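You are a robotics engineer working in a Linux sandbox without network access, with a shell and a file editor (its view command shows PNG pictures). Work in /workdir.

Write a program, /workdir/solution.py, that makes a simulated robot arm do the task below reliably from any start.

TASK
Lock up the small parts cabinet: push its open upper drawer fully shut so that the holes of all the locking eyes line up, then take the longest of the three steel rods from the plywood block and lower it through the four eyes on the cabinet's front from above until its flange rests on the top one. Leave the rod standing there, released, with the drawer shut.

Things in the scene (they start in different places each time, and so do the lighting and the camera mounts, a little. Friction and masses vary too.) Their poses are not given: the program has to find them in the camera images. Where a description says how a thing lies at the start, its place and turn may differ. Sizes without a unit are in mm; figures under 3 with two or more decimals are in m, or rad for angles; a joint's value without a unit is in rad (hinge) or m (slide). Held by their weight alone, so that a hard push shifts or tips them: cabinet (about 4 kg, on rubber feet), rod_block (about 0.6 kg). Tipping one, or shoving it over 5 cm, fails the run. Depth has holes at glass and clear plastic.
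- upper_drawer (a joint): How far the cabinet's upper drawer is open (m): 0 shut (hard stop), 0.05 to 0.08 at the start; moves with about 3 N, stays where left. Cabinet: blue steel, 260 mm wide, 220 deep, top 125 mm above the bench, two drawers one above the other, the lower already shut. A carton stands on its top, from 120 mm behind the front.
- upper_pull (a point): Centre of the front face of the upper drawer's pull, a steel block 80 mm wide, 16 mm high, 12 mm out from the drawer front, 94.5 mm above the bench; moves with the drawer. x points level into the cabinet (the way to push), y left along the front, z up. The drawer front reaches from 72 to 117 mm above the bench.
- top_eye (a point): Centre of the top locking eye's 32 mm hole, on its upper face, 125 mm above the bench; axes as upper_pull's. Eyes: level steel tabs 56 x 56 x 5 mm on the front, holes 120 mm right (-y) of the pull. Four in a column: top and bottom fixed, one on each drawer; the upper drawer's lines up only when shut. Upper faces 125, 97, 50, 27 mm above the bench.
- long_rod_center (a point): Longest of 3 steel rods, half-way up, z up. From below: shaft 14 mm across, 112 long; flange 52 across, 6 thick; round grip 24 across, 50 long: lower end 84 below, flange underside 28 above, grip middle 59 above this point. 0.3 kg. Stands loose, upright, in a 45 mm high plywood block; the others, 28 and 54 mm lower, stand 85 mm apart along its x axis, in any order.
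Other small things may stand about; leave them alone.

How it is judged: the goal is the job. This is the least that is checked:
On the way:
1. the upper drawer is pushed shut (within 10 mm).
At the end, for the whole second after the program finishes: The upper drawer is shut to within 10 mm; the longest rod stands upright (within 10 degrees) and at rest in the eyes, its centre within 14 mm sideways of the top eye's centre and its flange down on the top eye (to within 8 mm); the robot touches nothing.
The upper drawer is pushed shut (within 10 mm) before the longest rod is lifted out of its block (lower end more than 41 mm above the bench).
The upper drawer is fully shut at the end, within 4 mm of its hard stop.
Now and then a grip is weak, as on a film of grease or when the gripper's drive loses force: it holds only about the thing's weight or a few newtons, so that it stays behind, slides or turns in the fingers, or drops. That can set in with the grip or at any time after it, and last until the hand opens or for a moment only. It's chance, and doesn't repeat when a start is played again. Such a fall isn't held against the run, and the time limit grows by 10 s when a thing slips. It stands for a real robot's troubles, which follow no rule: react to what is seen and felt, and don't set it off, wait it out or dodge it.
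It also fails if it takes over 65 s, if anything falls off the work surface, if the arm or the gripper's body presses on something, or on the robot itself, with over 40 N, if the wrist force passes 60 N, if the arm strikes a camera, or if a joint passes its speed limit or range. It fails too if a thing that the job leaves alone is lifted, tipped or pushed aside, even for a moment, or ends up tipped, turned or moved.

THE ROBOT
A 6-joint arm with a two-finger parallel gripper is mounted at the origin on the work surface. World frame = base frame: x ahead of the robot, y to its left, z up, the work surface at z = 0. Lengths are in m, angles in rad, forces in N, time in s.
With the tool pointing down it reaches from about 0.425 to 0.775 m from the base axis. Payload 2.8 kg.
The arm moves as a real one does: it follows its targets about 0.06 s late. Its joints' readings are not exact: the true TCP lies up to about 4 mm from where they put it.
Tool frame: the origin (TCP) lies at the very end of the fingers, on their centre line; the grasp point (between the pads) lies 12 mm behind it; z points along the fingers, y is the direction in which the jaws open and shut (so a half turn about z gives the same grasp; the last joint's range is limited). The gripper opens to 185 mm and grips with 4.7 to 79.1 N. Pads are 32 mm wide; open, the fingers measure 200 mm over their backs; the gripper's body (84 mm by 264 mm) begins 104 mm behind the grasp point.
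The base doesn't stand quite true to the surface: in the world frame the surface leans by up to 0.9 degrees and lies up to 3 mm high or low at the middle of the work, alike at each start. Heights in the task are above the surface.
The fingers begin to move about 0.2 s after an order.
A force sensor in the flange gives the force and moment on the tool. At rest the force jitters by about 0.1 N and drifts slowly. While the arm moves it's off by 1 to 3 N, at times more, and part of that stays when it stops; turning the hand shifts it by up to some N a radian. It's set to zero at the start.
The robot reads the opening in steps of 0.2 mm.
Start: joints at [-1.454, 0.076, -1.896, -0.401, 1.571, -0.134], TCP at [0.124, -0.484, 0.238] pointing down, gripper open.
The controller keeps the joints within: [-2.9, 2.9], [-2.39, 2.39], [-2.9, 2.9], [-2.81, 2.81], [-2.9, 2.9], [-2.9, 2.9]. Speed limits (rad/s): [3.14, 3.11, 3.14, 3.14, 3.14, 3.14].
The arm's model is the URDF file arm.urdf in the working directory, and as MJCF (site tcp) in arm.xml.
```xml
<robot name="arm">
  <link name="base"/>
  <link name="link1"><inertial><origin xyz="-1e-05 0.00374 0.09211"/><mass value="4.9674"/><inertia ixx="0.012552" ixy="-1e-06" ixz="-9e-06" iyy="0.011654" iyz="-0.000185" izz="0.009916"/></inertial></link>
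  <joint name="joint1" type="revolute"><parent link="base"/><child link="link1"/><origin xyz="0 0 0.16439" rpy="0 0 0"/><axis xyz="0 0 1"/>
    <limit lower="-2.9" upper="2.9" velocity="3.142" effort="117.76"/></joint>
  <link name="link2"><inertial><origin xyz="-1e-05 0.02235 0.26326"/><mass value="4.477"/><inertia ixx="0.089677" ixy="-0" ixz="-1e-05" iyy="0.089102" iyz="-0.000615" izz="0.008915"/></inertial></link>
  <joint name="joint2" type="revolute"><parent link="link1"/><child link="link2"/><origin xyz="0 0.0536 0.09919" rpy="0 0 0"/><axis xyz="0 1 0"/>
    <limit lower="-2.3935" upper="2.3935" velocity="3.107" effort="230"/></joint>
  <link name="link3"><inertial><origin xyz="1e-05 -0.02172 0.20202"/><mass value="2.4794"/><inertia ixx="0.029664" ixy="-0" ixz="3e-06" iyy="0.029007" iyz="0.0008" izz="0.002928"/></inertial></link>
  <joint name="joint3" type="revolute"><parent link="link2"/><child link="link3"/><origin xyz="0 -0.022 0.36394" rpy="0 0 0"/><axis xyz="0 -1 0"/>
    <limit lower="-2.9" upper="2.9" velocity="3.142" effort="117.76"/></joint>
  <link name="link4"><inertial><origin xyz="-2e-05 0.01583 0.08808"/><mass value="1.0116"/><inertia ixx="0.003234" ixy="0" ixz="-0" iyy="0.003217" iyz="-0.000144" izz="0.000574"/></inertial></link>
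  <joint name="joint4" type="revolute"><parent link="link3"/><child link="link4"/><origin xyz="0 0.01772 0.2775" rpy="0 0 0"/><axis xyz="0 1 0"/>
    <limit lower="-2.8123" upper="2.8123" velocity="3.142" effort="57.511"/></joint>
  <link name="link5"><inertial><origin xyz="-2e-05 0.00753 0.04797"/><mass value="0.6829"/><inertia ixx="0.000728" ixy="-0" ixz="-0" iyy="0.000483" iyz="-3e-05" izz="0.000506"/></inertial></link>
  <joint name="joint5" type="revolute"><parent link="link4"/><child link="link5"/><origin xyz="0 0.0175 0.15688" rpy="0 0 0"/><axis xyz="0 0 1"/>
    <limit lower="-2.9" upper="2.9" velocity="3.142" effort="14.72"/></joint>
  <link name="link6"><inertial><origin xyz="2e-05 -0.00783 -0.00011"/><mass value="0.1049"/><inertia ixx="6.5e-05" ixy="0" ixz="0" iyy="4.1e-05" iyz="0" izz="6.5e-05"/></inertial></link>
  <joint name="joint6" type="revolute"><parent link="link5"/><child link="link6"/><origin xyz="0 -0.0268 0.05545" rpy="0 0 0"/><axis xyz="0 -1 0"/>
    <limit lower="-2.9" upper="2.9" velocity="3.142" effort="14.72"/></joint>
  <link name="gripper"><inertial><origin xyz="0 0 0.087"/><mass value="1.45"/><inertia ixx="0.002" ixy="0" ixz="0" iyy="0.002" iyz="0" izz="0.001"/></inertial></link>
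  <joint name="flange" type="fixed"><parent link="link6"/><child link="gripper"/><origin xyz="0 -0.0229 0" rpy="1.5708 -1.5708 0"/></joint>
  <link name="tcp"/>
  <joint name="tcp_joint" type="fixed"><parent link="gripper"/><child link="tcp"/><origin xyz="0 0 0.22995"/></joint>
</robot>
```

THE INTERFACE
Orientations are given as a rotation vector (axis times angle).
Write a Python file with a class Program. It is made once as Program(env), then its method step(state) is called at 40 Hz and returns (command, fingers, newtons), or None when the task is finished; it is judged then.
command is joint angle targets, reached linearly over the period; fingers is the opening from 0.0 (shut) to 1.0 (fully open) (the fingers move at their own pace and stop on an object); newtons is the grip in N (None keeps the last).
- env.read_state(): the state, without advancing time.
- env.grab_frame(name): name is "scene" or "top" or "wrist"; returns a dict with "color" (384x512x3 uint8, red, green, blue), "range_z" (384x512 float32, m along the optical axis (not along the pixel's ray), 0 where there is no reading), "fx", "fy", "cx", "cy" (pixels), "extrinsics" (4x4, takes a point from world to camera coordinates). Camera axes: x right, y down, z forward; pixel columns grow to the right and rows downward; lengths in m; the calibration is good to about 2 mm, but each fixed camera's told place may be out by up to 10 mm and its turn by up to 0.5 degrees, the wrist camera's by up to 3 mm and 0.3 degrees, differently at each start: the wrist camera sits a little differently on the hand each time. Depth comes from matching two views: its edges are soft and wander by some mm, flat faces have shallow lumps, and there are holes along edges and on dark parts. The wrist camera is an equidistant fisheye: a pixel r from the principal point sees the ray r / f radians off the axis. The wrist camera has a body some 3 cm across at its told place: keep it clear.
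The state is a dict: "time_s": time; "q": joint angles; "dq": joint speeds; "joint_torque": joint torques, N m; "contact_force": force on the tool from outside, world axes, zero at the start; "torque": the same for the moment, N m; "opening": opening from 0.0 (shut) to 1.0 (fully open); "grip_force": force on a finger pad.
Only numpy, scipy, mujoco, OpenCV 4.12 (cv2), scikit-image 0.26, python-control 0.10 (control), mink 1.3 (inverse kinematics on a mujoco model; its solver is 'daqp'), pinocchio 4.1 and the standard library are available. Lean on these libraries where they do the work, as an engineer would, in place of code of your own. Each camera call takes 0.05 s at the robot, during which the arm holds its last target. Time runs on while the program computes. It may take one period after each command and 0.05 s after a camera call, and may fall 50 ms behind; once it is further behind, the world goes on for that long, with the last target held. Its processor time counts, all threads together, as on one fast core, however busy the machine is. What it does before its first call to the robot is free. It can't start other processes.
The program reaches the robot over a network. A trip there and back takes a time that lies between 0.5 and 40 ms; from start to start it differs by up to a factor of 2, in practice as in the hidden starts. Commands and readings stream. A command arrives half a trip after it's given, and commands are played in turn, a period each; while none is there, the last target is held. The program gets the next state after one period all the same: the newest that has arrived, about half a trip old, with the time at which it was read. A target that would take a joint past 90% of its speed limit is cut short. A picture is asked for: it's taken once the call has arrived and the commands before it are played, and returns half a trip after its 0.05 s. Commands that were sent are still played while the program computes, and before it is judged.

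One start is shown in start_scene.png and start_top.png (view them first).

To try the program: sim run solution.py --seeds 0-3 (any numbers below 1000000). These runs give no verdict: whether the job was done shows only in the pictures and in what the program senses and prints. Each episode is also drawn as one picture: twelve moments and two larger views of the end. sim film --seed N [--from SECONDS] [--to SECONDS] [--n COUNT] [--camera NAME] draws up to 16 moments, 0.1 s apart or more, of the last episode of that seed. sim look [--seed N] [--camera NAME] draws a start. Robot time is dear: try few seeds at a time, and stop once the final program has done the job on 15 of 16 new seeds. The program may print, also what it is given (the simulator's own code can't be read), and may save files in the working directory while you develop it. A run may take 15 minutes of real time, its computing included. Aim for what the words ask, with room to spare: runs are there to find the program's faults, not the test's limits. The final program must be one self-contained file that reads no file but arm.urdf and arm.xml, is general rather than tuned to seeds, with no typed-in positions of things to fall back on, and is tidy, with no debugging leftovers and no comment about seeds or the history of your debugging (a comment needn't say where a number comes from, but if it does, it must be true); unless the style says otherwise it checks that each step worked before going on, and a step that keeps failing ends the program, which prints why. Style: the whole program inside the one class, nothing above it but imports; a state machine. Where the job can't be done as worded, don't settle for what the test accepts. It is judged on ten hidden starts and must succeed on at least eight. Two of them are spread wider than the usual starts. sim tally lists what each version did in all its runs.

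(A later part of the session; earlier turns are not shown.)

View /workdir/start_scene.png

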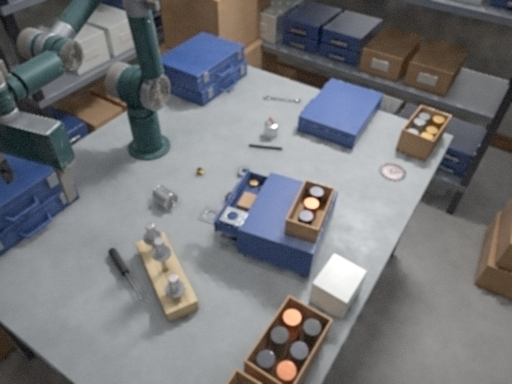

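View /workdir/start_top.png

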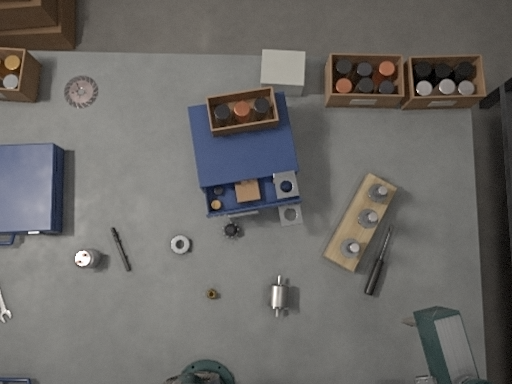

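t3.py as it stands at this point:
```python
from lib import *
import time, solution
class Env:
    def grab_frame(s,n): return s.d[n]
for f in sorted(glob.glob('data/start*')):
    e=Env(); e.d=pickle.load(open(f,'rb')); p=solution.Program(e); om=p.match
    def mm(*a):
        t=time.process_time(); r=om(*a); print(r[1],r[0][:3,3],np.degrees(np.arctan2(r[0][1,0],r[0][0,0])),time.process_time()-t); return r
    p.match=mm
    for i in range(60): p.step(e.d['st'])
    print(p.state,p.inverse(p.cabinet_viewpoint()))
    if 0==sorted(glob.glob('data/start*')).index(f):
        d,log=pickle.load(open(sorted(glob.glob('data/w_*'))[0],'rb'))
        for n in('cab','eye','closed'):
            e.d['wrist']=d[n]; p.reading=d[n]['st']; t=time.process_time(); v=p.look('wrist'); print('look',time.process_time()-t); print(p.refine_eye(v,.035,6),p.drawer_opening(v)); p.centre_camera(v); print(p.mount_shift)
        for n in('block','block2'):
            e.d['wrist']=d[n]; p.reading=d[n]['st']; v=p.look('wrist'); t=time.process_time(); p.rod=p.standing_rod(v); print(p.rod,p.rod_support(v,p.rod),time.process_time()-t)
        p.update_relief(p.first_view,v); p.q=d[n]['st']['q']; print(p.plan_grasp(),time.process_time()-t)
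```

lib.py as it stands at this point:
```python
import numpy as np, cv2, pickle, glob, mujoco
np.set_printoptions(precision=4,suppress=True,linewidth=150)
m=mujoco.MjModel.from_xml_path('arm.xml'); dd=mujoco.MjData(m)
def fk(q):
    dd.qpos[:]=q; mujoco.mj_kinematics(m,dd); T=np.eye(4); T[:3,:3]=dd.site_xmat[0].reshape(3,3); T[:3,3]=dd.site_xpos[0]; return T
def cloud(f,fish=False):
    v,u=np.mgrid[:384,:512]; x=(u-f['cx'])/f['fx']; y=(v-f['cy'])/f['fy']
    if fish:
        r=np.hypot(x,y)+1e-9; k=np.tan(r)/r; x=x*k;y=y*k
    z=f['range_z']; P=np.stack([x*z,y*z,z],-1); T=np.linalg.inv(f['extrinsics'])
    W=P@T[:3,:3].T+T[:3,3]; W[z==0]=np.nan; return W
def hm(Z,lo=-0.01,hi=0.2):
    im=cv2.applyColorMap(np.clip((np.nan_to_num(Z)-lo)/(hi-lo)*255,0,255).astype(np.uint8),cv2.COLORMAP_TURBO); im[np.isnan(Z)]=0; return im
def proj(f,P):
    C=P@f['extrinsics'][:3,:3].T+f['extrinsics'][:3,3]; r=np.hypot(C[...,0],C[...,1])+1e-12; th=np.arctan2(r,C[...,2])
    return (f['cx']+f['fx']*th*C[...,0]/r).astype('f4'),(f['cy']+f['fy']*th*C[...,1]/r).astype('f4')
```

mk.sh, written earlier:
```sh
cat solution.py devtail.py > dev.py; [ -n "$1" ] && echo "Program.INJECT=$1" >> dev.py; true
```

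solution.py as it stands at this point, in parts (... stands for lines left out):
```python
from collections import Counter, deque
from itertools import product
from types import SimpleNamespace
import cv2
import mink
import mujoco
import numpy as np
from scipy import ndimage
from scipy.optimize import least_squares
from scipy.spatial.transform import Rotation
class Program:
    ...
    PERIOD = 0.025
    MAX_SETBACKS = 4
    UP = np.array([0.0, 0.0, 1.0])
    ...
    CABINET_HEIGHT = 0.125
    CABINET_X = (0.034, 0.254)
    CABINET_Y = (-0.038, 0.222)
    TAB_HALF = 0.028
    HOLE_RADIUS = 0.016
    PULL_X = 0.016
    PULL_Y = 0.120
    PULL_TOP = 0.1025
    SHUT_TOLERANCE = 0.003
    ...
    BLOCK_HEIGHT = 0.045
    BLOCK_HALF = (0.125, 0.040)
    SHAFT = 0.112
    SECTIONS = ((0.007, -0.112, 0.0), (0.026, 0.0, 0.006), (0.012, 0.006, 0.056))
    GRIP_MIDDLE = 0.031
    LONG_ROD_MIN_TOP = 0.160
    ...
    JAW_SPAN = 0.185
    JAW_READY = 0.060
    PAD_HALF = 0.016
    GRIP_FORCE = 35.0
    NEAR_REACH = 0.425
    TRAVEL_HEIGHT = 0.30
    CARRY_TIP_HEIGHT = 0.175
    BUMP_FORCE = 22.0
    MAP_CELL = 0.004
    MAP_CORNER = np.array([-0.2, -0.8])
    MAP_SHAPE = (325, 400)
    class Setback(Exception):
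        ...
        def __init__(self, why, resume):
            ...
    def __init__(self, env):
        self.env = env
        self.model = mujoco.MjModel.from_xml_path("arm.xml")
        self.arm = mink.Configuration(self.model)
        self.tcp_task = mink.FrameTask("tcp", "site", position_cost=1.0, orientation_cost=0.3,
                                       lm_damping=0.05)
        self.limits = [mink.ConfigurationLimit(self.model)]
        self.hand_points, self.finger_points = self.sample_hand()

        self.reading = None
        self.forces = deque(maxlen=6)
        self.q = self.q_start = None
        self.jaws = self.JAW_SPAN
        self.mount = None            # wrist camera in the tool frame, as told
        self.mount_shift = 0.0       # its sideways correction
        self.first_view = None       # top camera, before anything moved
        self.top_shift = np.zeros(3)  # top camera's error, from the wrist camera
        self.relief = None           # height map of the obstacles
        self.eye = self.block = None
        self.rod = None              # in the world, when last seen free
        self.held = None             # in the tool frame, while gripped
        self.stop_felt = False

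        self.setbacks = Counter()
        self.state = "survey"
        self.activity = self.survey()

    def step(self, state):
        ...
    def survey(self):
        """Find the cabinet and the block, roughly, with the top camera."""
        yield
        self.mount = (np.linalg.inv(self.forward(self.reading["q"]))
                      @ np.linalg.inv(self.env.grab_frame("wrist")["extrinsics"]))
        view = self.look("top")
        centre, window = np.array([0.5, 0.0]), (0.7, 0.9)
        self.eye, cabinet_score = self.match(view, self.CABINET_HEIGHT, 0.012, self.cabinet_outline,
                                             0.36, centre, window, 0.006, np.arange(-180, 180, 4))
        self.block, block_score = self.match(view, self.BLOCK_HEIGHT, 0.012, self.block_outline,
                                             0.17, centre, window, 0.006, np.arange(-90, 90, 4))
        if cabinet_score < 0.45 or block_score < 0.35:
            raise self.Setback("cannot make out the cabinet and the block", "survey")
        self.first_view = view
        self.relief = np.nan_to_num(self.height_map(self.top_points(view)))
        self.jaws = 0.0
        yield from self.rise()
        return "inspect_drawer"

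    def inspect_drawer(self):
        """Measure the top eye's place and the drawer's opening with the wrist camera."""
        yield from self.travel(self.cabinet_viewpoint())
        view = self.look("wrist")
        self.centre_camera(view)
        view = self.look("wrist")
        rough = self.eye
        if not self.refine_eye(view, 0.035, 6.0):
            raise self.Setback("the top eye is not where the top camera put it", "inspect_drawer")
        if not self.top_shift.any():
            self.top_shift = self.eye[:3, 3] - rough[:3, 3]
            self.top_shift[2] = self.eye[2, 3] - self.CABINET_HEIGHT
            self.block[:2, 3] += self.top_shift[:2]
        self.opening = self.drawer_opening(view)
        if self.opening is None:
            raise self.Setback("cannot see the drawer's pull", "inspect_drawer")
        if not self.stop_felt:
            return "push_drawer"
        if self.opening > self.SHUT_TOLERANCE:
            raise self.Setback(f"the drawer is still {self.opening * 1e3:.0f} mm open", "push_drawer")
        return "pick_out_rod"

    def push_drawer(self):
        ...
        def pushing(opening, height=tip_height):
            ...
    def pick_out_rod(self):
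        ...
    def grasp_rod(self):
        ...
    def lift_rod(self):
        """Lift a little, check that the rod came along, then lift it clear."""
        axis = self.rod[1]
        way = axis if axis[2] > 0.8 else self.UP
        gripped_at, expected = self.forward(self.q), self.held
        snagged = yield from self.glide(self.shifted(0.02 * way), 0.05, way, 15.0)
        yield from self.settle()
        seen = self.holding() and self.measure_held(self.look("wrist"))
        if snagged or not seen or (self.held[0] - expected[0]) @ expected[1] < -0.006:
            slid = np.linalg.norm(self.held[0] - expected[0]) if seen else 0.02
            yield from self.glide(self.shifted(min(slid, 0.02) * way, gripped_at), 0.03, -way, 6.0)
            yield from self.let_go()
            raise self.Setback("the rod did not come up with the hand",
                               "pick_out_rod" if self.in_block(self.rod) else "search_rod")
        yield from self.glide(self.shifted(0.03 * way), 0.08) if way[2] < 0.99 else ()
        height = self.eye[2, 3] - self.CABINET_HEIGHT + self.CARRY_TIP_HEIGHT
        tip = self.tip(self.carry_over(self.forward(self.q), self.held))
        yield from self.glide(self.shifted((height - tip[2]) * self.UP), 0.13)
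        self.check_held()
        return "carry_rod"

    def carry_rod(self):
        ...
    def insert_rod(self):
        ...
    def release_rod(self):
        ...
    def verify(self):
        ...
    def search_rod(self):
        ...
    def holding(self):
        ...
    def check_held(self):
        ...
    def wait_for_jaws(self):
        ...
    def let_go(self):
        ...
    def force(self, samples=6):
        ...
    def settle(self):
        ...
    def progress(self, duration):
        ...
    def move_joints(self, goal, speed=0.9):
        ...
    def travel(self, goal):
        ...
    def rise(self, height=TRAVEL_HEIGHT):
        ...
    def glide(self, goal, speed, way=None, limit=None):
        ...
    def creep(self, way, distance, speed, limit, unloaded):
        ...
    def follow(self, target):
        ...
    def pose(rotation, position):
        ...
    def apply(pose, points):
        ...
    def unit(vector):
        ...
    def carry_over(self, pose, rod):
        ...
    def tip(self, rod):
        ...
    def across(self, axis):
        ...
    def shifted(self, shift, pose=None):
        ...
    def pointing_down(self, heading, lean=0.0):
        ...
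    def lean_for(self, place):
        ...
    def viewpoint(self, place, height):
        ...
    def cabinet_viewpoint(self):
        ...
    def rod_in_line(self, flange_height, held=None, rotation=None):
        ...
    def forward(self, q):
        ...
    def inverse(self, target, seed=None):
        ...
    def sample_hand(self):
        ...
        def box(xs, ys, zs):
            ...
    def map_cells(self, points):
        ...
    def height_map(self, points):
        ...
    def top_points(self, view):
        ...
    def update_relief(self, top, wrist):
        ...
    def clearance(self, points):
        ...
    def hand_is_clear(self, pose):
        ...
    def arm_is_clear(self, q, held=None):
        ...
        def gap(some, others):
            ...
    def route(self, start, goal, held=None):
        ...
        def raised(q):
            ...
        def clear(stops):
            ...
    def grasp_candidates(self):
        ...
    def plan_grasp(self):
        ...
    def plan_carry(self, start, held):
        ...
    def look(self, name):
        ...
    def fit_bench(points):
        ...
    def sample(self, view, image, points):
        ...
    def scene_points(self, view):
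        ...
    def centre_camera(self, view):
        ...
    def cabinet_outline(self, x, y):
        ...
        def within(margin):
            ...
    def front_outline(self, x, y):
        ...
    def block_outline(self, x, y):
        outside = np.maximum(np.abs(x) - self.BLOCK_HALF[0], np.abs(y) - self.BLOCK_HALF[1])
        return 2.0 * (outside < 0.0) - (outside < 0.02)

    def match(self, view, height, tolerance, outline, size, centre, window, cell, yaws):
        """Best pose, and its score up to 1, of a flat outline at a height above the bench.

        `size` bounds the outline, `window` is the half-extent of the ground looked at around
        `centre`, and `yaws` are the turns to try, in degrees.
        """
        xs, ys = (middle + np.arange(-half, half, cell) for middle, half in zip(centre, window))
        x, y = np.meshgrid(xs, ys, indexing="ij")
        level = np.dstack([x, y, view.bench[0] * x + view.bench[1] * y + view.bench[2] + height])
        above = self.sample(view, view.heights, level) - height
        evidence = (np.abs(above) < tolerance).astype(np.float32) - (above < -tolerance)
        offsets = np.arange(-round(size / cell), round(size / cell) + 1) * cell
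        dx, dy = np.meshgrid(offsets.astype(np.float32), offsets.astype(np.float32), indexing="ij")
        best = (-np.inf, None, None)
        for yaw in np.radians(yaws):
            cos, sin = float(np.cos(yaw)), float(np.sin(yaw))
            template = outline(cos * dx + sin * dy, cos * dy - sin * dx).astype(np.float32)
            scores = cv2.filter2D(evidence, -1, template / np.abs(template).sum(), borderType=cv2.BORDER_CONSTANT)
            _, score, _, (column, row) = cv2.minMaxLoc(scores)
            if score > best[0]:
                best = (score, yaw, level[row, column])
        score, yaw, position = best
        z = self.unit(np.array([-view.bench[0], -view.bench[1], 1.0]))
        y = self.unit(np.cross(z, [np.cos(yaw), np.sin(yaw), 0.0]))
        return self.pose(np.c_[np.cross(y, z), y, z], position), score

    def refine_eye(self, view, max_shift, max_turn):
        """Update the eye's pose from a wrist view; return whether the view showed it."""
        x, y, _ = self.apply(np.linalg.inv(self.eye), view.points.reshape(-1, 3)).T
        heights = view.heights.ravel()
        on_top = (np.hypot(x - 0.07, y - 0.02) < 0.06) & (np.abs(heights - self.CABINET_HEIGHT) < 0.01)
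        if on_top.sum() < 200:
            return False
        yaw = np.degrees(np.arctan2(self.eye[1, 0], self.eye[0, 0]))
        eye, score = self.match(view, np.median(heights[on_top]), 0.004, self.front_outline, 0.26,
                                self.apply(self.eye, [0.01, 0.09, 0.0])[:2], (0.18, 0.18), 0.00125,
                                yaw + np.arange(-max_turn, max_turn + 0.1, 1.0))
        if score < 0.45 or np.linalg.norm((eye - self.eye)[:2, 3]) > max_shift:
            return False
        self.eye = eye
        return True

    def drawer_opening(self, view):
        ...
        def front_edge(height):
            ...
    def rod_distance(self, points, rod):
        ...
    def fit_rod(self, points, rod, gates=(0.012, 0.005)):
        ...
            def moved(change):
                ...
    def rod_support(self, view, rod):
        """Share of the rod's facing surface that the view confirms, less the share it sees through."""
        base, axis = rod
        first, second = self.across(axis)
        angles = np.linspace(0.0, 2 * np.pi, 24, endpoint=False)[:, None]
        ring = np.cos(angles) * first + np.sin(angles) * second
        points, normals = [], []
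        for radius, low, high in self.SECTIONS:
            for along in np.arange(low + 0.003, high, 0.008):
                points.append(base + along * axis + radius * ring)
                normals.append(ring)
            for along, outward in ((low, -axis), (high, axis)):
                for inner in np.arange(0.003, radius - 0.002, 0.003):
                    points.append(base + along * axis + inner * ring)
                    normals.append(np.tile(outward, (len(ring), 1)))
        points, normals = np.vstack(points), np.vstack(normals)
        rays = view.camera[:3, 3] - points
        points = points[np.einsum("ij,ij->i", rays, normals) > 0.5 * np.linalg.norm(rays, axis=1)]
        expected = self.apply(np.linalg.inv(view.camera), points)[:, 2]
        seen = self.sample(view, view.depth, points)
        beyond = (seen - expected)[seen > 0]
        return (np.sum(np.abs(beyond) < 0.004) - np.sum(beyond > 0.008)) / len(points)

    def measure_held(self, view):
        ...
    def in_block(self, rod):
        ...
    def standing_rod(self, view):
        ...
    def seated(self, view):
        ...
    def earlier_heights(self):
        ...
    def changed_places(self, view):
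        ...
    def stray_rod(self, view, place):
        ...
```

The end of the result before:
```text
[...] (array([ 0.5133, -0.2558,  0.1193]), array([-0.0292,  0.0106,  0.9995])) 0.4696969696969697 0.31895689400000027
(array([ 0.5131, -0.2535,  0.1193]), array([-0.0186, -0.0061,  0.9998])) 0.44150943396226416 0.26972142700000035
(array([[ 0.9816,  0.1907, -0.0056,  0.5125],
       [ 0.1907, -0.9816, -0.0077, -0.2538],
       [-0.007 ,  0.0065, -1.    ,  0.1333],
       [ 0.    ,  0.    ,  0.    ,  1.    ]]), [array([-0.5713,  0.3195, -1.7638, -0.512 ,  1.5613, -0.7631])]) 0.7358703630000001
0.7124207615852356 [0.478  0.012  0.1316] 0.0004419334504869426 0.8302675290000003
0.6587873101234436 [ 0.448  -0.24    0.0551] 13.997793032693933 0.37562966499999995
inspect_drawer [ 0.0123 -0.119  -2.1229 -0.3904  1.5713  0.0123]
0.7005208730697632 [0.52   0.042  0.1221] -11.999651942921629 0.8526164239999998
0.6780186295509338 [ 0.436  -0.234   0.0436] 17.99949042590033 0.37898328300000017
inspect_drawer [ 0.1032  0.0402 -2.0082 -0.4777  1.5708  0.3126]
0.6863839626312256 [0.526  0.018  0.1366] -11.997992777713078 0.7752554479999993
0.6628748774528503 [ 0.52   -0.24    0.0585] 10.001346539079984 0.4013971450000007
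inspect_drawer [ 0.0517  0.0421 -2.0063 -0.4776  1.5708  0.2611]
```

```bash
cd /workdir; python - <<'E'
s=open('solution.py').read()
a=s.index("        `size` bounds the outline"); b=s.index("        score, yaw, position = best")
s=s[:a]+'''        `size` bounds the outline, `window` is how far from `centre` to search in x and y, and
        `yaws` are the turns to try, in degrees.
        """
        def grid(half_x, half_y):
            steps = (np.arange(-half, half + 1) * cell for half in (half_x, half_y))
            return np.meshgrid(*steps, indexing="ij")

        margin = round(size / cell)
        x, y = grid(*(margin + round(half / cell) for half in window))
        x, y = x + centre[0], y + centre[1]
        level = np.dstack([x, y, view.bench[0] * x + view.bench[1] * y + view.bench[2] + height])
        above = self.sample(view, view.heights, level) - height
        evidence = (np.abs(above) < tolerance).astype(np.float32) - (above < -tolerance)
        template = outline(*grid(margin, margin)).astype(np.float32)
        template /= np.abs(template).sum()
        best = (-np.inf, None, None)
        for yaw in yaws:
            turn = cv2.getRotationMatrix2D((margin, margin), float(yaw), 1.0)
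            scores = cv2.matchTemplate(evidence, cv2.warpAffine(template, turn, template.shape), cv2.TM_CCORR)
            _, score, _, (column, row) = cv2.minMaxLoc(scores)
            if score > best[0]:
                best = (score, np.radians(yaw), level[row + margin, column + margin])
'''+s[b:]
s=s.replace("np.array([0.5, 0.0]), (0.7, 0.9)","(0.35, 0.0), (0.55, 0.8)")
s=s.replace("self.apply(self.eye, [0.01, 0.09, 0.0])[:2], (0.18, 0.18), 0.00125,","self.eye[:2, 3], (max_shift, max_shift), 0.00125,")
s=s.replace("if score < 0.45 or np.linalg.norm((eye - self.eye)[:2, 3]) > max_shift:","if score < 0.5:")
s=s.replace("        self.env = env\n","        cv2.setNumThreads(1)\n        self.env = env\n")
s=s.replace('''        points = points[np.einsum("ij,ij->i", rays, normals) > 0.5 * np.linalg.norm(rays, axis=1)]
''','''        rays /= np.linalg.norm(rays, axis=1, keepdims=True)
        facing = np.einsum("ij,ij->i", rays, normals) > 0.4
        points, rays = points[facing], rays[facing]
        sight_lines = points + np.arange(0.002, 0.12, 0.005)[:, None, None] * rays
        hidden = self.rod_distance(sight_lines.reshape(-1, 3), rod).reshape(len(sight_lines), -1) < 0.0
        points = points[~hidden.any(axis=0)]
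''')
s=s.replace('''        view = self.look("wrist")
        self.centre_camera(view)
        view = self.look("wrist")
''','''        if self.mount_shift == 0.0:
            self.centre_camera(self.look("wrist"))
        view = self.look("wrist")
''')
s=s.replace("        yield from self.glide(self.shifted(0.03 * way), 0.08) if way[2] < 0.99 else ()\n","        if way[2] < 0.99:\n            yield from self.glide(self.shifted(0.03 * way), 0.08)\n")
open('solution.py','w').write(s)
E
OMP_NUM_THREADS=1 OPENBLAS_NUM_THREADS=1 python t3.py; sh mk.sh; sim run dev.py --seeds 1
```

```text
0.6664237976074219 [0.584  0.042  0.1219] 7.999787997992793 0.215960127
0.6558266282081604 [ 0.584  -0.246   0.0425] -6.000176520618449 0.05784730700000007
inspect_drawer [ 0.0489  0.1374 -1.8984 -0.465   1.5708 -0.0907]
look 0.027042855000000143
0.9176055192947388 [0.594  0.0245 0.1246] 9.996828236754675 0.183893321
True 0.05754589548579571
0.0
look 0.017937796000000006
0.9129104614257812 [0.594  0.0245 0.1249] 9.994414228105732 0.16074069699999982
True 0.05625698471892317
0.0
look 0.017600123000000023
0.8115280270576477 [0.5952 0.0245 0.1249] 10.99181689475508 0.1768106679999999
True 0.057581590932184526
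0.0027186357496957877
(array([ 0.5133, -0.2558,  0.1193]), array([-0.0292,  0.0106,  0.9995])) 0.7960526315789473 0.11522146500000008
(array([ 0.5131, -0.2535,  0.1193]), array([-0.0186, -0.0061,  0.9998])) 0.8493975903614458 0.08371426600000009
(array([[ 0.9816,  0.1907, -0.0056,  0.5125],
       [ 0.1907, -0.9816, -0.0077, -0.2538],
       [-0.007 ,  0.0065, -1.    ,  0.1333],
       [ 0.    ,  0.    ,  0.    ,  1.    ]]), [array([-0.5713,  0.3195, -1.7638, -0.512 ,  1.5613, -0.7631])]) 0.23770357100000017
0.7131667137145996 [0.476  0.012  0.1316] 0.0004419334504869426 0.21637627399999992
0.6725658178329468 [ 0.446  -0.24    0.0551] 13.997793032693933 0.06214204099999998
inspect_drawer [ 0.0123 -0.1203 -2.1177 -0.376   1.5714  0.0123]
0.6843968629837036 [0.518  0.042  0.1221] -11.999651942921629 0.21992694099999976
0.6638156771659851 [ 0.44   -0.234   0.0436] 17.99949042590033 0.057811242000000096
inspect_drawer [ 0.1037  0.035  -2.0138 -0.478   1.5708  0.3131]
0.6909949779510498 [0.53   0.012  0.1367] -7.998031816020248 0.19617803
0.6508745551109314 [ 0.518  -0.24    0.0584] 10.001346539079984 0.053248010999999984
inspect_drawer [ 0.0305  0.0345 -2.0143 -0.478   1.5708  0.1701]
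seed 1: ran (24.27 s, 0.53 s of it while the program computed)
  peaks (forces smoothed over 0.04 s; joint_speed as a share of its limit): {'wrist_N': 23.47, 'joint_speed': 0.54}
  printed:
    tag 1799214173.22
    0.0 survey
      match 0.66 [0.584 0.042 0.122] 8.0
      match 0.68 [ 0.584  -0.246   0.0425] -6.0
    0.8 inspect_drawer
      match 0.93 [0.594  0.022  0.1242] 10.0
      opening 0.05846308510834704 shift 0.0028
    2.6 push_drawer
    7.6 inspect_drawer
      match 0.92 [0.5952 0.022  0.1242] 11.0
      opening -0.0016332366916635838 shift 0.0028
    8.5 pick_out_rod
      rod [ 0.5149 -0.2535  0.1189] [-0.0598 -0.0031  0.9982] 0.84
    10.0 grasp_rod
    12.7 lift_rod
      held True [0.0009 0.0003 0.0178] [-0.0437 -0.0063 -0.999 ] sup 0.75
    14.6 carry_rod
    16.2 insert_rod
      held True [0.0005 0.0001 0.0176] [-0.0294 -0.0092 -0.9995] sup 0.75
      match 0.78 [0.5952 0.022  0.1251] 11.0
      held True [ 0.0002 -0.0003  0.0176] [-0.028   0.005  -0.9996] sup 0.75
      match 0.73 [0.5952 0.022  0.125 ] 11.0
    20.7 release_rod
    21.8 verify
      match 0.74 [0.594  0.022  0.1243] 10.0
      seated [ 0.0032 -0.0003 -0.0002] [ 0.0068 -0.0052  1.    ] 0.92
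      opening -0.0012311513284444658 shift 0.0028
    The drawer is shut and the rod stands in the eyes.
seed 1 drawn, picture: /workdir/pics/film_7_1.png
1 run
```

View /workdir/pics/film_7_1.png

```bash
cd /workdir; cat > show.py <<'E'
from lib import *
import sys
fr,log=pickle.load(open(glob.glob(f'data/r_{sys.argv[1]}*')[0],'rb'))
t0,t1,k=float(sys.argv[2]),float(sys.argv[3]),int(sys.argv[4])
for st,q,s,j in [l for l in log if t0<=l[0]['time_s']<=t1][::k]:
    print(f"{st['time_s']:.2f}",s[:8],fk(q)[:3,3]*1e3//.1/10,((fk(st['q'])-fk(q))[:3,3]*1e3).round(1),st['contact_force'].round(1),round(st['opening']*185,1),round(st['grip_force'],1))
im=[f[3]['color'][...,::-1] for f in fr]; im+=[im[0]*0]*(-len(im)%4)
cv2.imwrite('m.png',np.vstack([np.hstack(im[i:i+4]) for i in range(0,len(im),4)]))
E
python show.py 1799214173 4.2 7.3 2;python show.py 1799214173 11.5 21.5 4
```

View /workdir/m.png

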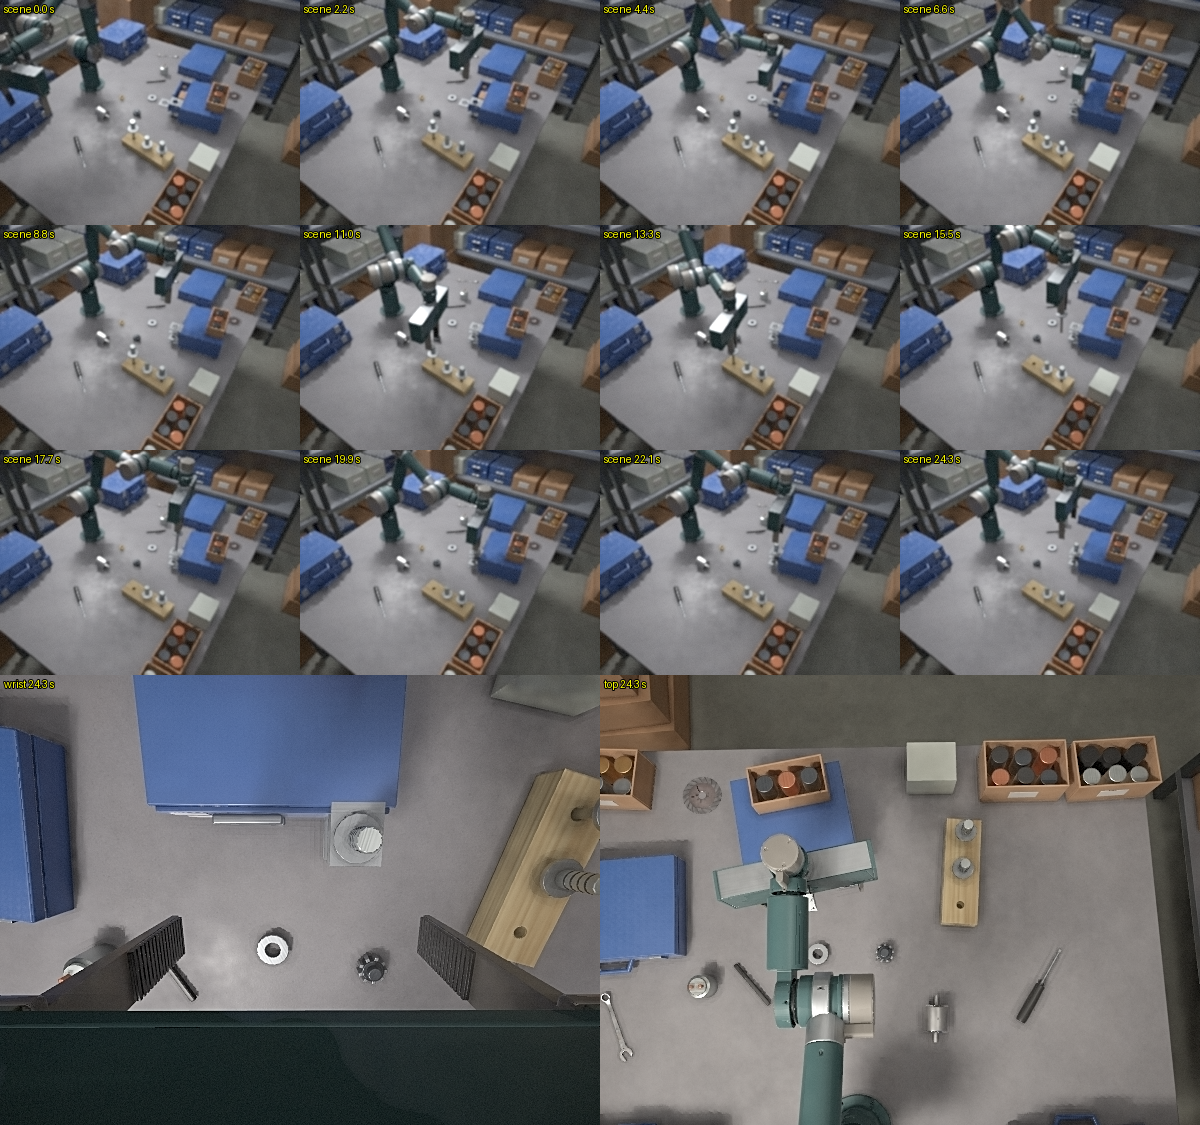

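```text
4.21 push_dra [500.5 127.   82.7] [ 0.6 -0.6  0.5] [ 1.5  6.8 -0. ] 0.5 0.0
4.26 push_dra [500.5 127.   82.7] [ 0.7 -0.5  0.6] [1.4 6.9 0.1] 0.5 0.0
4.31 push_dra [500.5 127.   82.7] [ 0.7 -0.4  0.6] [ 1.5  6.9 -0. ] 0.5 0.0
4.36 push_dra [500.6 127.   82.7] [ 0.6 -0.3  0.6] [ 1.1  7.3 -0.1] 0.5 0.0
4.41 push_dra [500.8 127.1  82.7] [ 0.4 -0.2  0.6] [0.9 7.1 0.1] 0.5 0.0
4.46 push_dra [501.3 127.2  82.7] [-0.2 -0.2  0.6] [ 0.9  6.8 -0. ] 0.5 0.0
4.51 push_dra [502.2 127.3  82.7] [-1.1 -0.3  0.6] [ 1.1  6.8 -0.3] 0.5 0.0
4.56 push_dra [503.6 127.6  82.7] [-2.5 -0.5  0.6] [1.2 7.1 0.2] 0.5 0.0
4.61 push_dra [505.5 127.9  82.7] [-4.5 -0.8  0.1] [ 0.3  6.8 -0.2] 0.5 0.0
4.66 push_dra [508.  128.3  82.7] [-6.  -1.  -0.1] [ 0.6  6.5 -0.1] 0.5 0.0
4.71 push_dra [510.9 128.8  82.6] [-7.1 -1.1 -0.3] [ 1.   6.4 -0.6] 0.5 0.0
4.76 push_dra [514.3 129.4  82.6] [-7.7 -1.3 -0.2] [1.  6.7 0.4] 0.5 0.0
4.81 push_dra [518.1 130.1  82.6] [-8.2 -1.4 -0.1] [1.1 7.2 0.5] 0.5 0.0
4.86 push_dra [522.2 130.8  82.6] [-8.6 -1.5  0. ] [1.3 6.9 0.3] 0.5 0.0
4.91 push_dra [526.5 131.6  82.5] [-9.2 -1.6 -0.1] [-3.   6.1  3.6] 0.5 2.5
4.96 push_dra [531.  132.4  82.5] [-9.5 -1.6 -0.1] [-3.1  5.4  2.6] 0.5 1.7
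5.01 push_dra [535.5 133.2  82.5] [-9.7 -1.7 -0. ] [-2.6  6.4  3. ] 0.5 1.6
5.06 push_dra [540.  134.   82.4] [-9.6 -1.6 -0. ] [-3.1  6.8  3. ] 0.5 1.6
5.11 push_dra [544.4 134.7  82.4] [-9.3 -1.6  0. ] [-2.   6.9  3.6] 0.5 1.6
5.16 push_dra [548.5 135.5  82.4] [-8.8 -1.5  0. ] [-2.3  6.2  3.8] 0.5 1.6
5.21 push_dra [552.3 136.1  82.4] [-8.1 -1.4  0.1] [-1.5  7.1  3.3] 0.5 1.6
5.26 push_dra [555.6 136.7  82.3] [-7.3 -1.2  0.1] [-2.   7.6  2.4] 0.5 1.5
5.31 push_dra [558.6 137.2  82.3] [-6.4 -1.   0.1] [-2.   7.2  3.3] 0.5 1.5
5.36 push_dra [561.  137.7  82.3] [-5.3 -0.8  0.1] [-1.6  6.2  2.9] 0.5 1.4
5.41 push_dra [562.9 138.   82.3] [-4.3 -0.7  0. ] [-2.   6.5  2.9] 0.5 1.4
5.46 push_dra [564.3 138.3  82.3] [-3.2 -0.5 -0. ] [-1.6  7.   3. ] 0.5 1.4
5.51 push_dra [565.2 138.4  82.3] [-2.2 -0.3  0. ] [-1.4  7.3  2.9] 0.5 1.3
5.56 push_dra [565.8 138.5  82.3] [-1.3 -0.1 -0. ] [-0.7  7.4  2.8] 0.5 1.3
5.61 push_dra [566.  138.6  82.3] [-0.6  0.   0. ] [-1.7  7.6  2.4] 0.5 1.2
5.66 push_dra [566.  138.6  82.3] [-0.1  0.1 -0. ] [-2.   7.6  2.6] 0.5 1.2
5.71 push_dra [566.2 138.6  82.3] [-0.2  0.1 -0. ] [-1.9  7.6  2.4] 0.5 1.2
5.76 push_dra [566.6 138.7  82.3] [-0.6 -0.  -0. ] [-0.3  7.2  0.6] 0.5 0.4
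5.81 push_dra [567.  138.7  82.3] [-1.  -0.1 -0.1] [-0.2  6.8  0.5] 0.5 0.3
5.86 push_dra [567.4 138.8  82.2] [-1.2 -0.1 -0.1] [-2.1  6.6  2.2] 0.5 1.3
5.91 push_dra [567.8 138.9  82.2] [-1.2 -0.2 -0.1] [-2.3  7.6  1.6] 0.5 1.3
5.96 push_dra [568.2 138.9  82.2] [-1.1 -0.1 -0.1] [-2.5  7.8  1.7] 0.5 1.3
6.01 push_dra [568.6 139.   82.2] [-1.  -0.1 -0.1] [-2.6  8.   1.8] 0.5 1.3
6.06 push_dra [569.  139.1  82.2] [-1.  -0.1 -0.1] [-2.1  8.1  1.9] 0.5 1.3
6.11 push_dra [569.3 139.1  82.2] [-0.9 -0.2 -0.1] [-2.3  8.8  1.7] 0.5 1.3
6.16 push_dra [569.7 139.2  82.2] [-0.9 -0.2 -0.1] [-2.   8.5  1.3] 0.5 1.3
6.21 push_dra [570.1 139.3  82.2] [-0.9 -0.1 -0.1] [-2.4  7.7  1.7] 0.5 1.3
6.26 push_dra [570.5 139.4  82.2] [-0.9 -0.1 -0.1] [-2.3  7.6  1.4] 0.5 1.3
6.31 push_dra [570.9 139.4  82.2] [-0.9 -0.1 -0.1] [-2.3  7.5  1.3] 0.5 1.3
6.36 push_dra [571.3 139.5  82.2] [-0.9 -0.1 -0.1] [-2.4  7.6  1.1] 0.5 1.3
6.41 push_dra [571.7 139.6  82.2] [-0.9 -0.1 -0.1] [-2.5  7.5  1.5] 0.5 1.3
6.46 push_dra [572.1 139.6  82.2] [-0.9 -0.1 -0.1] [-2.4  7.6  1.1] 0.5 1.3
6.51 push_dra [572.5 139.7  82.2] [-0.9 -0.1 -0.1] [-1.5  7.2  1.2] 0.5 1.3
6.56 push_dra [572.9 139.8  82.2] [-0.9 -0.1 -0.1] [-1.4  7.6  1.1] 0.5 1.3
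6.61 push_dra [573.3 139.8  82.2] [-0.9 -0.1 -0.1] [-1.5  7.6  0.8] 0.5 1.3
6.66 push_dra [573.7 139.9  82.2] [-0.9 -0.1 -0.1] [-1.6  7.5  1.1] 0.5 1.3
6.71 push_dra [574.1 140.   82.2] [-0.9 -0.1 -0.1] [-2.   7.4  1.5] 0.5 1.3
6.76 push_dra [574.5 140.   82.2] [-0.9 -0.1 -0.1] [-1.6  7.4  1.3] 0.5 1.3
6.81 push_dra [574.9 140.1  82.2] [-0.9 -0.1 -0. ] [-1.3  7.8  0.9] 0.5 1.3
6.86 push_dra [575.3 140.2  82.2] [-0.9 -0.1 -0.1] [-4.6  7.6  3.1] 0.5 3.1
6.91 push_dra [575.3 140.2  82.2] [-0.9 -0.1 -0.2] [-13.    5.1  10.9] 0.5 7.1
6.96 push_dra [573.  139.8  82.2] [ 1.5  0.3 -0.2] [-17.6   4.1  14.5] 0.5 9.6
7.01 push_dra [568.3 139.   82.2] [ 6.2  1.2 -0.2] [-17.6   3.6  14.8] 0.5 9.7
7.06 push_dra [564.5 138.3  82.3] [ 9.6  1.8 -0.3] [ 3.7  7.4 -0.3] 0.5 0.0
7.11 push_dra [563.6 138.1  82.3] [ 7.8  1.6 -0.6] [2.2 8.1 0.6] 0.5 0.0
7.16 push_dra [563.4 138.1  82.8] [ 3.6  1.1 -1.9] [ 0.2  8.  -0.6] 0.5 0.0
7.21 push_dra [561.9 137.9  86.1] [ 1.8  0.9 -5.6] [-0.1  6.5 -0.6] 0.5 0.0
7.26 push_dra [558.8 137.4  93.1] [  4.    1.3 -12.1] [ 1.2  6.7 -2. ] 0.5 0.0
11.50 grasp_ro [ 513.2 -253.4  172.2] [ 2.6 -1.5 15.5] [1.4 7.  1. ] 60.0 0.0
11.60 grasp_ro [ 513.1 -253.5  161.4] [ 1.3 -0.7 14.4] [ 0.3  7.5 -0.2] 60.0 0.0
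11.70 grasp_ro [ 513.  -253.6  150.8] [ 1.  -0.5 13.4] [ 0.8  7.1 -0.6] 60.0 0.0
11.80 grasp_ro [ 513.  -253.7  142. ] [ 0.9 -0.5 11.3] [1.2 7.2 0.1] 60.0 0.0
11.90 grasp_ro [ 513.  -253.7  136. ] [ 0.6 -0.4  7.7] [1.3 7.5 0.7] 60.0 0.0
12.00 grasp_ro [ 513.  -253.8  133.3] [ 0.2 -0.2  3.5] [ 2.   6.4 -0.8] 60.0 0.0
12.10 grasp_ro [ 512.9 -253.8  132.8] [ 0.  -0.   0.6] [ 1.7  7.2 -0.4] 60.0 0.0
12.20 grasp_ro [ 512.9 -253.8  132.8] [ 0.2 -0.1  0.3] [1.6 7.2 0.5] 60.0 0.0
12.30 grasp_ro [ 512.9 -253.8  132.8] [ 0.2 -0.2  0.3] [1.4 7.3 0.5] 60.0 0.0
12.40 grasp_ro [ 512.9 -253.8  132.8] [ 0.2 -0.1  0.3] [1.4 6.9 0.5] 55.9 0.0
12.50 grasp_ro [ 512.9 -253.8  132.8] [ 0.2 -0.1  0.3] [1.5 7.2 0.4] 39.6 0.0
12.60 grasp_ro [ 512.9 -253.8  132.8] [ 0.2 -0.2  0.3] [3.3 8.3 0.9] 23.4 35.1
12.70 lift_rod [ 512.9 -253.8  132.8] [ 0.2 -0.2  0.2] [1.4 7.7 1.6] 23.4 35.0
12.80 lift_rod [ 512.8 -253.8  135.9] [ 0.4 -0.2 -2.8] [1.5 7.8 1.5] 23.4 35.0
12.90 lift_rod [ 512.3 -253.8  143.9] [ -0.1   0.3 -10.8] [4.3 5.8 1.5] 23.4 35.0
13.00 lift_rod [ 511.9 -253.8  151. ] [ -2.9   2.1 -14. ] [ 1.5  4.8 -6.3] 23.4 35.1
13.10 lift_rod [ 511.8 -253.8  152.8] [-1.3  0.8 -4.7] [ 0.7  7.7 -2.6] 23.4 35.0
13.20 lift_rod [ 511.8 -253.8  152.8] [ 0.  -0.1  0.6] [-0.1  7.5 -2.5] 23.4 35.0
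13.30 lift_rod [ 511.8 -253.8  152.8] [-0.2  0.1  0.3] [ 0.3  7.8 -3.5] 23.4 35.0
13.48 lift_rod [ 511.8 -253.8  153.6] [-0.2  0.  -0.5] [ 0.5  7.5 -3.6] 23.4 35.0
13.58 lift_rod [ 511.8 -253.8  158.4] [-0.5  0.3 -5.5] [ 0.5  7.  -3.8] 23.4 35.0
13.68 lift_rod [ 511.8 -253.8  169.3] [ -1.2   0.7 -14. ] [ 1.7  7.  -5.8] 23.4 35.0
13.78 lift_rod [ 511.8 -253.8  186.1] [ -1.3   0.7 -20.6] [ 1.2  6.6 -5.3] 23.4 35.0
13.88 lift_rod [ 511.8 -253.8  207.5] [ -1.1   0.6 -25.3] [ 1.9  6.1 -4.8] 23.4 35.0
13.98 lift_rod [ 511.8 -253.8  231.3] [ -0.9   0.5 -27.4] [ 1.4  7.4 -3.8] 23.4 35.0
14.08 lift_rod [ 511.8 -253.8  254.8] [ -0.6   0.3 -26.3] [ 2.4  6.9 -3.6] 23.4 35.0
14.18 lift_rod [ 511.8 -253.8  275.3] [ -0.2   0.  -22.3] [ 3.6  6.4 -2.3] 23.4 35.0
14.28 lift_rod [ 511.8 -253.8  290.7] [  0.2  -0.2 -16.2] [ 0.3  7.  -2.6] 23.4 35.0
14.38 lift_rod [ 511.8 -253.8  300. ] [ 0.5 -0.4 -9.1] [ 0.8  6.9 -2.3] 23.4 35.0
14.48 lift_rod [ 511.8 -253.8  303.5] [ 0.7 -0.6 -2.7] [ 0.7  7.5 -3.2] 23.4 35.0
14.58 carry_ro [ 511.8 -253.8  303.9] [ 0.5 -0.4  0.2] [ 1.4  7.6 -3.2] 23.4 35.0
14.68 carry_ro [ 512.4 -252.7  303.9] [-0.6 -1.2 -0. ] [ 1.5  7.5 -3.7] 23.4 35.0
14.78 carry_ro [ 515.2 -248.1  303.9] [-3.5 -5.8 -0.1] [ 1.8  6.8 -3.3] 23.4 35.0
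14.88 carry_ro [ 521.  -238.3  304. ] [ -7.9 -12.4   0.1] [ 0.7  5.7 -3.7] 23.4 35.0
14.98 carry_ro [ 529.7 -222.6  304.1] [-10.7 -18.7   1.8] [ 0.9  4.7 -2.6] 23.4 35.0
15.08 carry_ro [ 540.7 -200.8  304.2] [-12.5 -24.2   1.7] [ 1.   5.1 -3. ] 23.4 35.0
15.18 carry_ro [ 552.8 -173.8  304.3] [-13.5 -29.5   1.3] [ 0.8  5.7 -4.5] 23.4 35.0
15.28 carry_ro [ 564.6 -142.8  304.3] [-13.1 -33.5   1.3] [ 0.9  7.1 -3.9] 23.4 35.0
15.38 carry_ro [ 575.  -109.6  304.3] [-11.4 -35.6   1.4] [ 2.6  5.1 -3.5] 23.4 35.0
15.48 carry_ro [583.2 -76.5 304.3] [ -9.  -35.2   1.4] [ 1.6  6.  -3. ] 23.4 35.0
15.58 carry_ro [589.  -45.8 304.3] [ -6.3 -32.3   1.4] [ 1.1  6.6 -4.5] 23.4 35.0
15.68 carry_ro [592.7 -19.5 304.2] [ -3.9 -27.2   1.4] [ 1.4  8.5 -5.2] 23.4 35.0
15.78 carry_ro [594.6   0.7 304.1] [ -2.1 -20.5   1.4] [ 1.9  8.  -5.1] 23.4 35.0
15.88 carry_ro [595.5  14.3 304. ] [ -1.  -13.1   1.4] [ 1.5  8.2 -3.7] 23.4 35.0
15.98 carry_ro [595.9  21.3 304. ] [-0.4 -6.4  1.3] [ 1.4  7.7 -3.6] 23.4 35.0
16.08 carry_ro [596.   23.5 304. ] [-0.1 -1.5  0.8] [ 1.5  7.  -3.9] 23.4 35.0
16.18 insert_r [596.   23.5 304. ] [-0.   0.1  0.4] [ 1.4  7.2 -3.7] 23.4 35.0
16.28 insert_r [596.   23.5 304. ] [-0.1 -0.   0.2] [ 1.5  6.6 -3.8] 23.4 35.0
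16.47 insert_r [596.   23.5 303.8] [-0.1  0.   0.4] [ 1.5  6.6 -3.6] 23.4 35.0
16.57 insert_r [596.   23.5 299.2] [-0.1  0.1  4.9] [ 1.2  6.6 -3.6] 23.4 35.0
16.67 insert_r [596.   23.3 288.5] [ 1.7  0.1 14.4] [ 1.4  6.5 -0.6] 23.4 35.0
16.77 insert_r [596.   23.1 276.2] [ 1.7  0.3 16.1] [ 1.9  6.8 -3.1] 23.4 35.0
16.87 insert_r [596.1  23.  268.3] [ 0.3  0.8 10.5] [ 2.   7.5 -4.8] 23.4 35.0
16.97 insert_r [596.1  23.  266.7] [-0.7  1.4  2.3] [ 0.9  6.6 -4. ] 23.4 35.0
17.07 insert_r [596.1  23.  266.7] [-0.4  1.2 -0.1] [ 1.   7.  -4.2] 23.4 35.0
17.17 insert_r [596.1  23.  266.7] [0.2 0.8 0.3] [ 1.3  7.4 -3.1] 23.4 35.0
17.35 insert_r [596.1  23.  266.7] [0.5 0.1 0.5] [ 1.4  7.4 -3.9] 23.4 35.0
17.45 insert_r [596.1  23.  266.7] [ 0.5 -0.   0.4] [ 1.5  7.6 -3.1] 23.4 35.0
17.55 insert_r [596.1  23.  266.6] [ 0.2 -0.1  0. ] [ 1.4  7.4 -3.7] 23.4 35.0
17.65 insert_r [596.1  23.  266. ] [ 0.  -0.1  0.3] [ 1.2  7.3 -3.8] 23.4 35.0
17.75 insert_r [596.1  22.9 264.7] [ 0.2 -0.1  1.4] [ 1.6  7.6 -3.2] 23.4 35.0
17.85 insert_r [596.1  22.9 262.3] [ 0.2 -0.   2.9] [ 1.9  7.8 -3. ] 23.4 35.0
17.95 insert_r [596.   22.9 258.8] [0.2 0.  4.7] [ 1.2  7.5 -3. ] 23.4 35.0
18.05 insert_r [596.   22.9 254.1] [0.2 0.  6. ] [ 1.7  7.4 -3.1] 23.4 35.0
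18.15 insert_r [596.   22.8 248.2] [0.2 0.1 6.7] [ 1.8  7.  -2.9] 23.4 35.0
18.25 insert_r [596.   22.7 241.3] [0.1 0.2 7.4] [ 2.1  7.1 -2.6] 23.4 35.0
18.35 insert_r [595.9  22.7 233.4] [0.1 0.1 8.2] [ 1.7  7.7 -2.6] 23.4 35.0
18.45 insert_r [595.9  22.6 224.8] [ 0.1 -0.3  8.8] [ 0.8  7.2 -3. ] 23.4 35.0
18.55 insert_r [595.9  22.5 215.7] [ 0.1 -0.6  9.3] [ 1.2  7.  -2.7] 23.4 35.0
18.65 insert_r [595.8  22.4 206.4] [ 0.  -0.8  9.5] [ 1.8  7.2 -3.4] 23.4 35.0
18.75 insert_r [595.8  22.3 197.2] [-0.  -1.   9.4] [ 1.7  6.9 -2.7] 23.4 35.0
18.85 insert_r [595.8  22.3 188.2] [-0.1 -1.2  9. ] [ 2.1  7.5 -2.9] 23.4 35.0
18.95 insert_r [595.7  22.2 179.8] [-0.2 -1.4  8.3] [ 2.   6.8 -3.9] 23.4 35.0
19.05 insert_r [595.7  22.1 172.1] [-0.2 -1.6  7.5] [ 1.5  7.2 -4.1] 23.4 35.0
19.15 insert_r [595.7  22.1 165.4] [-0.1 -1.4  6.6] [ 1.1  6.4 -4.1] 23.4 35.0
19.25 insert_r [595.7  22.  159.8] [-0.1 -0.8  5.5] [ 2.2  6.9 -3.1] 23.4 35.0
19.35 insert_r [595.6  22.  155.4] [-0.1 -0.4  4.3] [ 1.9  7.3 -3.9] 23.4 35.0
19.45 insert_r [595.6  21.9 152.2] [-0.1 -0.1  3.1] [ 1.4  6.3 -3.4] 23.4 35.0
19.55 insert_r [595.6  21.9 150.1] [-0.1 -0.   2. ] [ 1.5  7.  -3.8] 23.4 35.0
19.65 insert_r [595.6  21.9 149. ] [-0.  0.  1.] [ 1.   7.2 -3.4] 23.4 35.0
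19.75 insert_r [595.6  21.9 148.6] [-0.   0.   0.4] [ 0.9  6.7 -3.6] 23.4 35.0
19.85 insert_r [595.6  21.9 148.6] [0.1 0.  0.1] [ 1.   6.7 -3.6] 23.4 35.0
19.95 insert_r [595.6  21.9 147.8] [0.1 0.  0.9] [ 0.9  6.8 -3.7] 23.4 35.0
20.05 insert_r [595.6  21.9 147. ] [0.3 0.  1.3] [ 0.8  6.8 -3.5] 23.4 35.0
20.15 insert_r [595.6  21.9 146.2] [0.  0.  0.9] [ 1.   7.1 -3.7] 23.4 35.0
20.25 insert_r [595.6  21.9 145.4] [-0.   0.   0.8] [ 1.3  7.  -3.6] 23.4 35.0
20.35 insert_r [595.6  21.9 144.6] [-0.   0.1  0.8] [ 1.4  7.1 -3.9] 23.4 35.0
20.45 insert_r [595.6  21.9 143.8] [0.  0.1 0.8] [ 1.8  7.2 -4.1] 23.4 35.0
20.55 insert_r [595.6  21.9 143. ] [0.  0.1 0.8] [ 1.7  6.8 -3.4] 23.4 35.0
20.65 insert_r [595.6  21.9 142.2] [0.  0.1 0.9] [ 1.6  6.3 -1.5] 23.4 35.0
20.75 release_ [595.6  21.9 141.8] [0.4 0.  1.1] [-3.   5.8  4.8] 23.4 35.0
20.85 release_ [595.6  21.9 141.8] [ 0.6 -0.   1. ] [-4.7  6.1  7.4] 23.4 35.0
20.95 release_ [595.6  21.9 141.8] [0.6 0.  1. ] [-4.7  5.9  7.3] 23.4 35.0
21.05 release_ [595.6  21.9 141.8] [ 0.6 -0.   0.8] [1.3 6.3 0.4] 35.0 0.0
21.15 release_ [595.6  21.9 141.8] [ 0.6 -0.   0.5] [ 1.5  6.2 -0.1] 52.9 0.0
21.25 release_ [595.6  21.9 143.1] [ 0.4 -0.  -1. ] [ 1.6  6.4 -0. ] 59.1 0.0
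21.35 release_ [596.   22.1 154. ] [ -0.3  -0.2 -12.1] [2.6 6.7 1.6] 59.9 0.0
21.45 release_ [596.6  22.4 174.2] [ -5.4  -0.2 -29.6] [ 1.1  7.1 -3.2] 60.0 0.0
```

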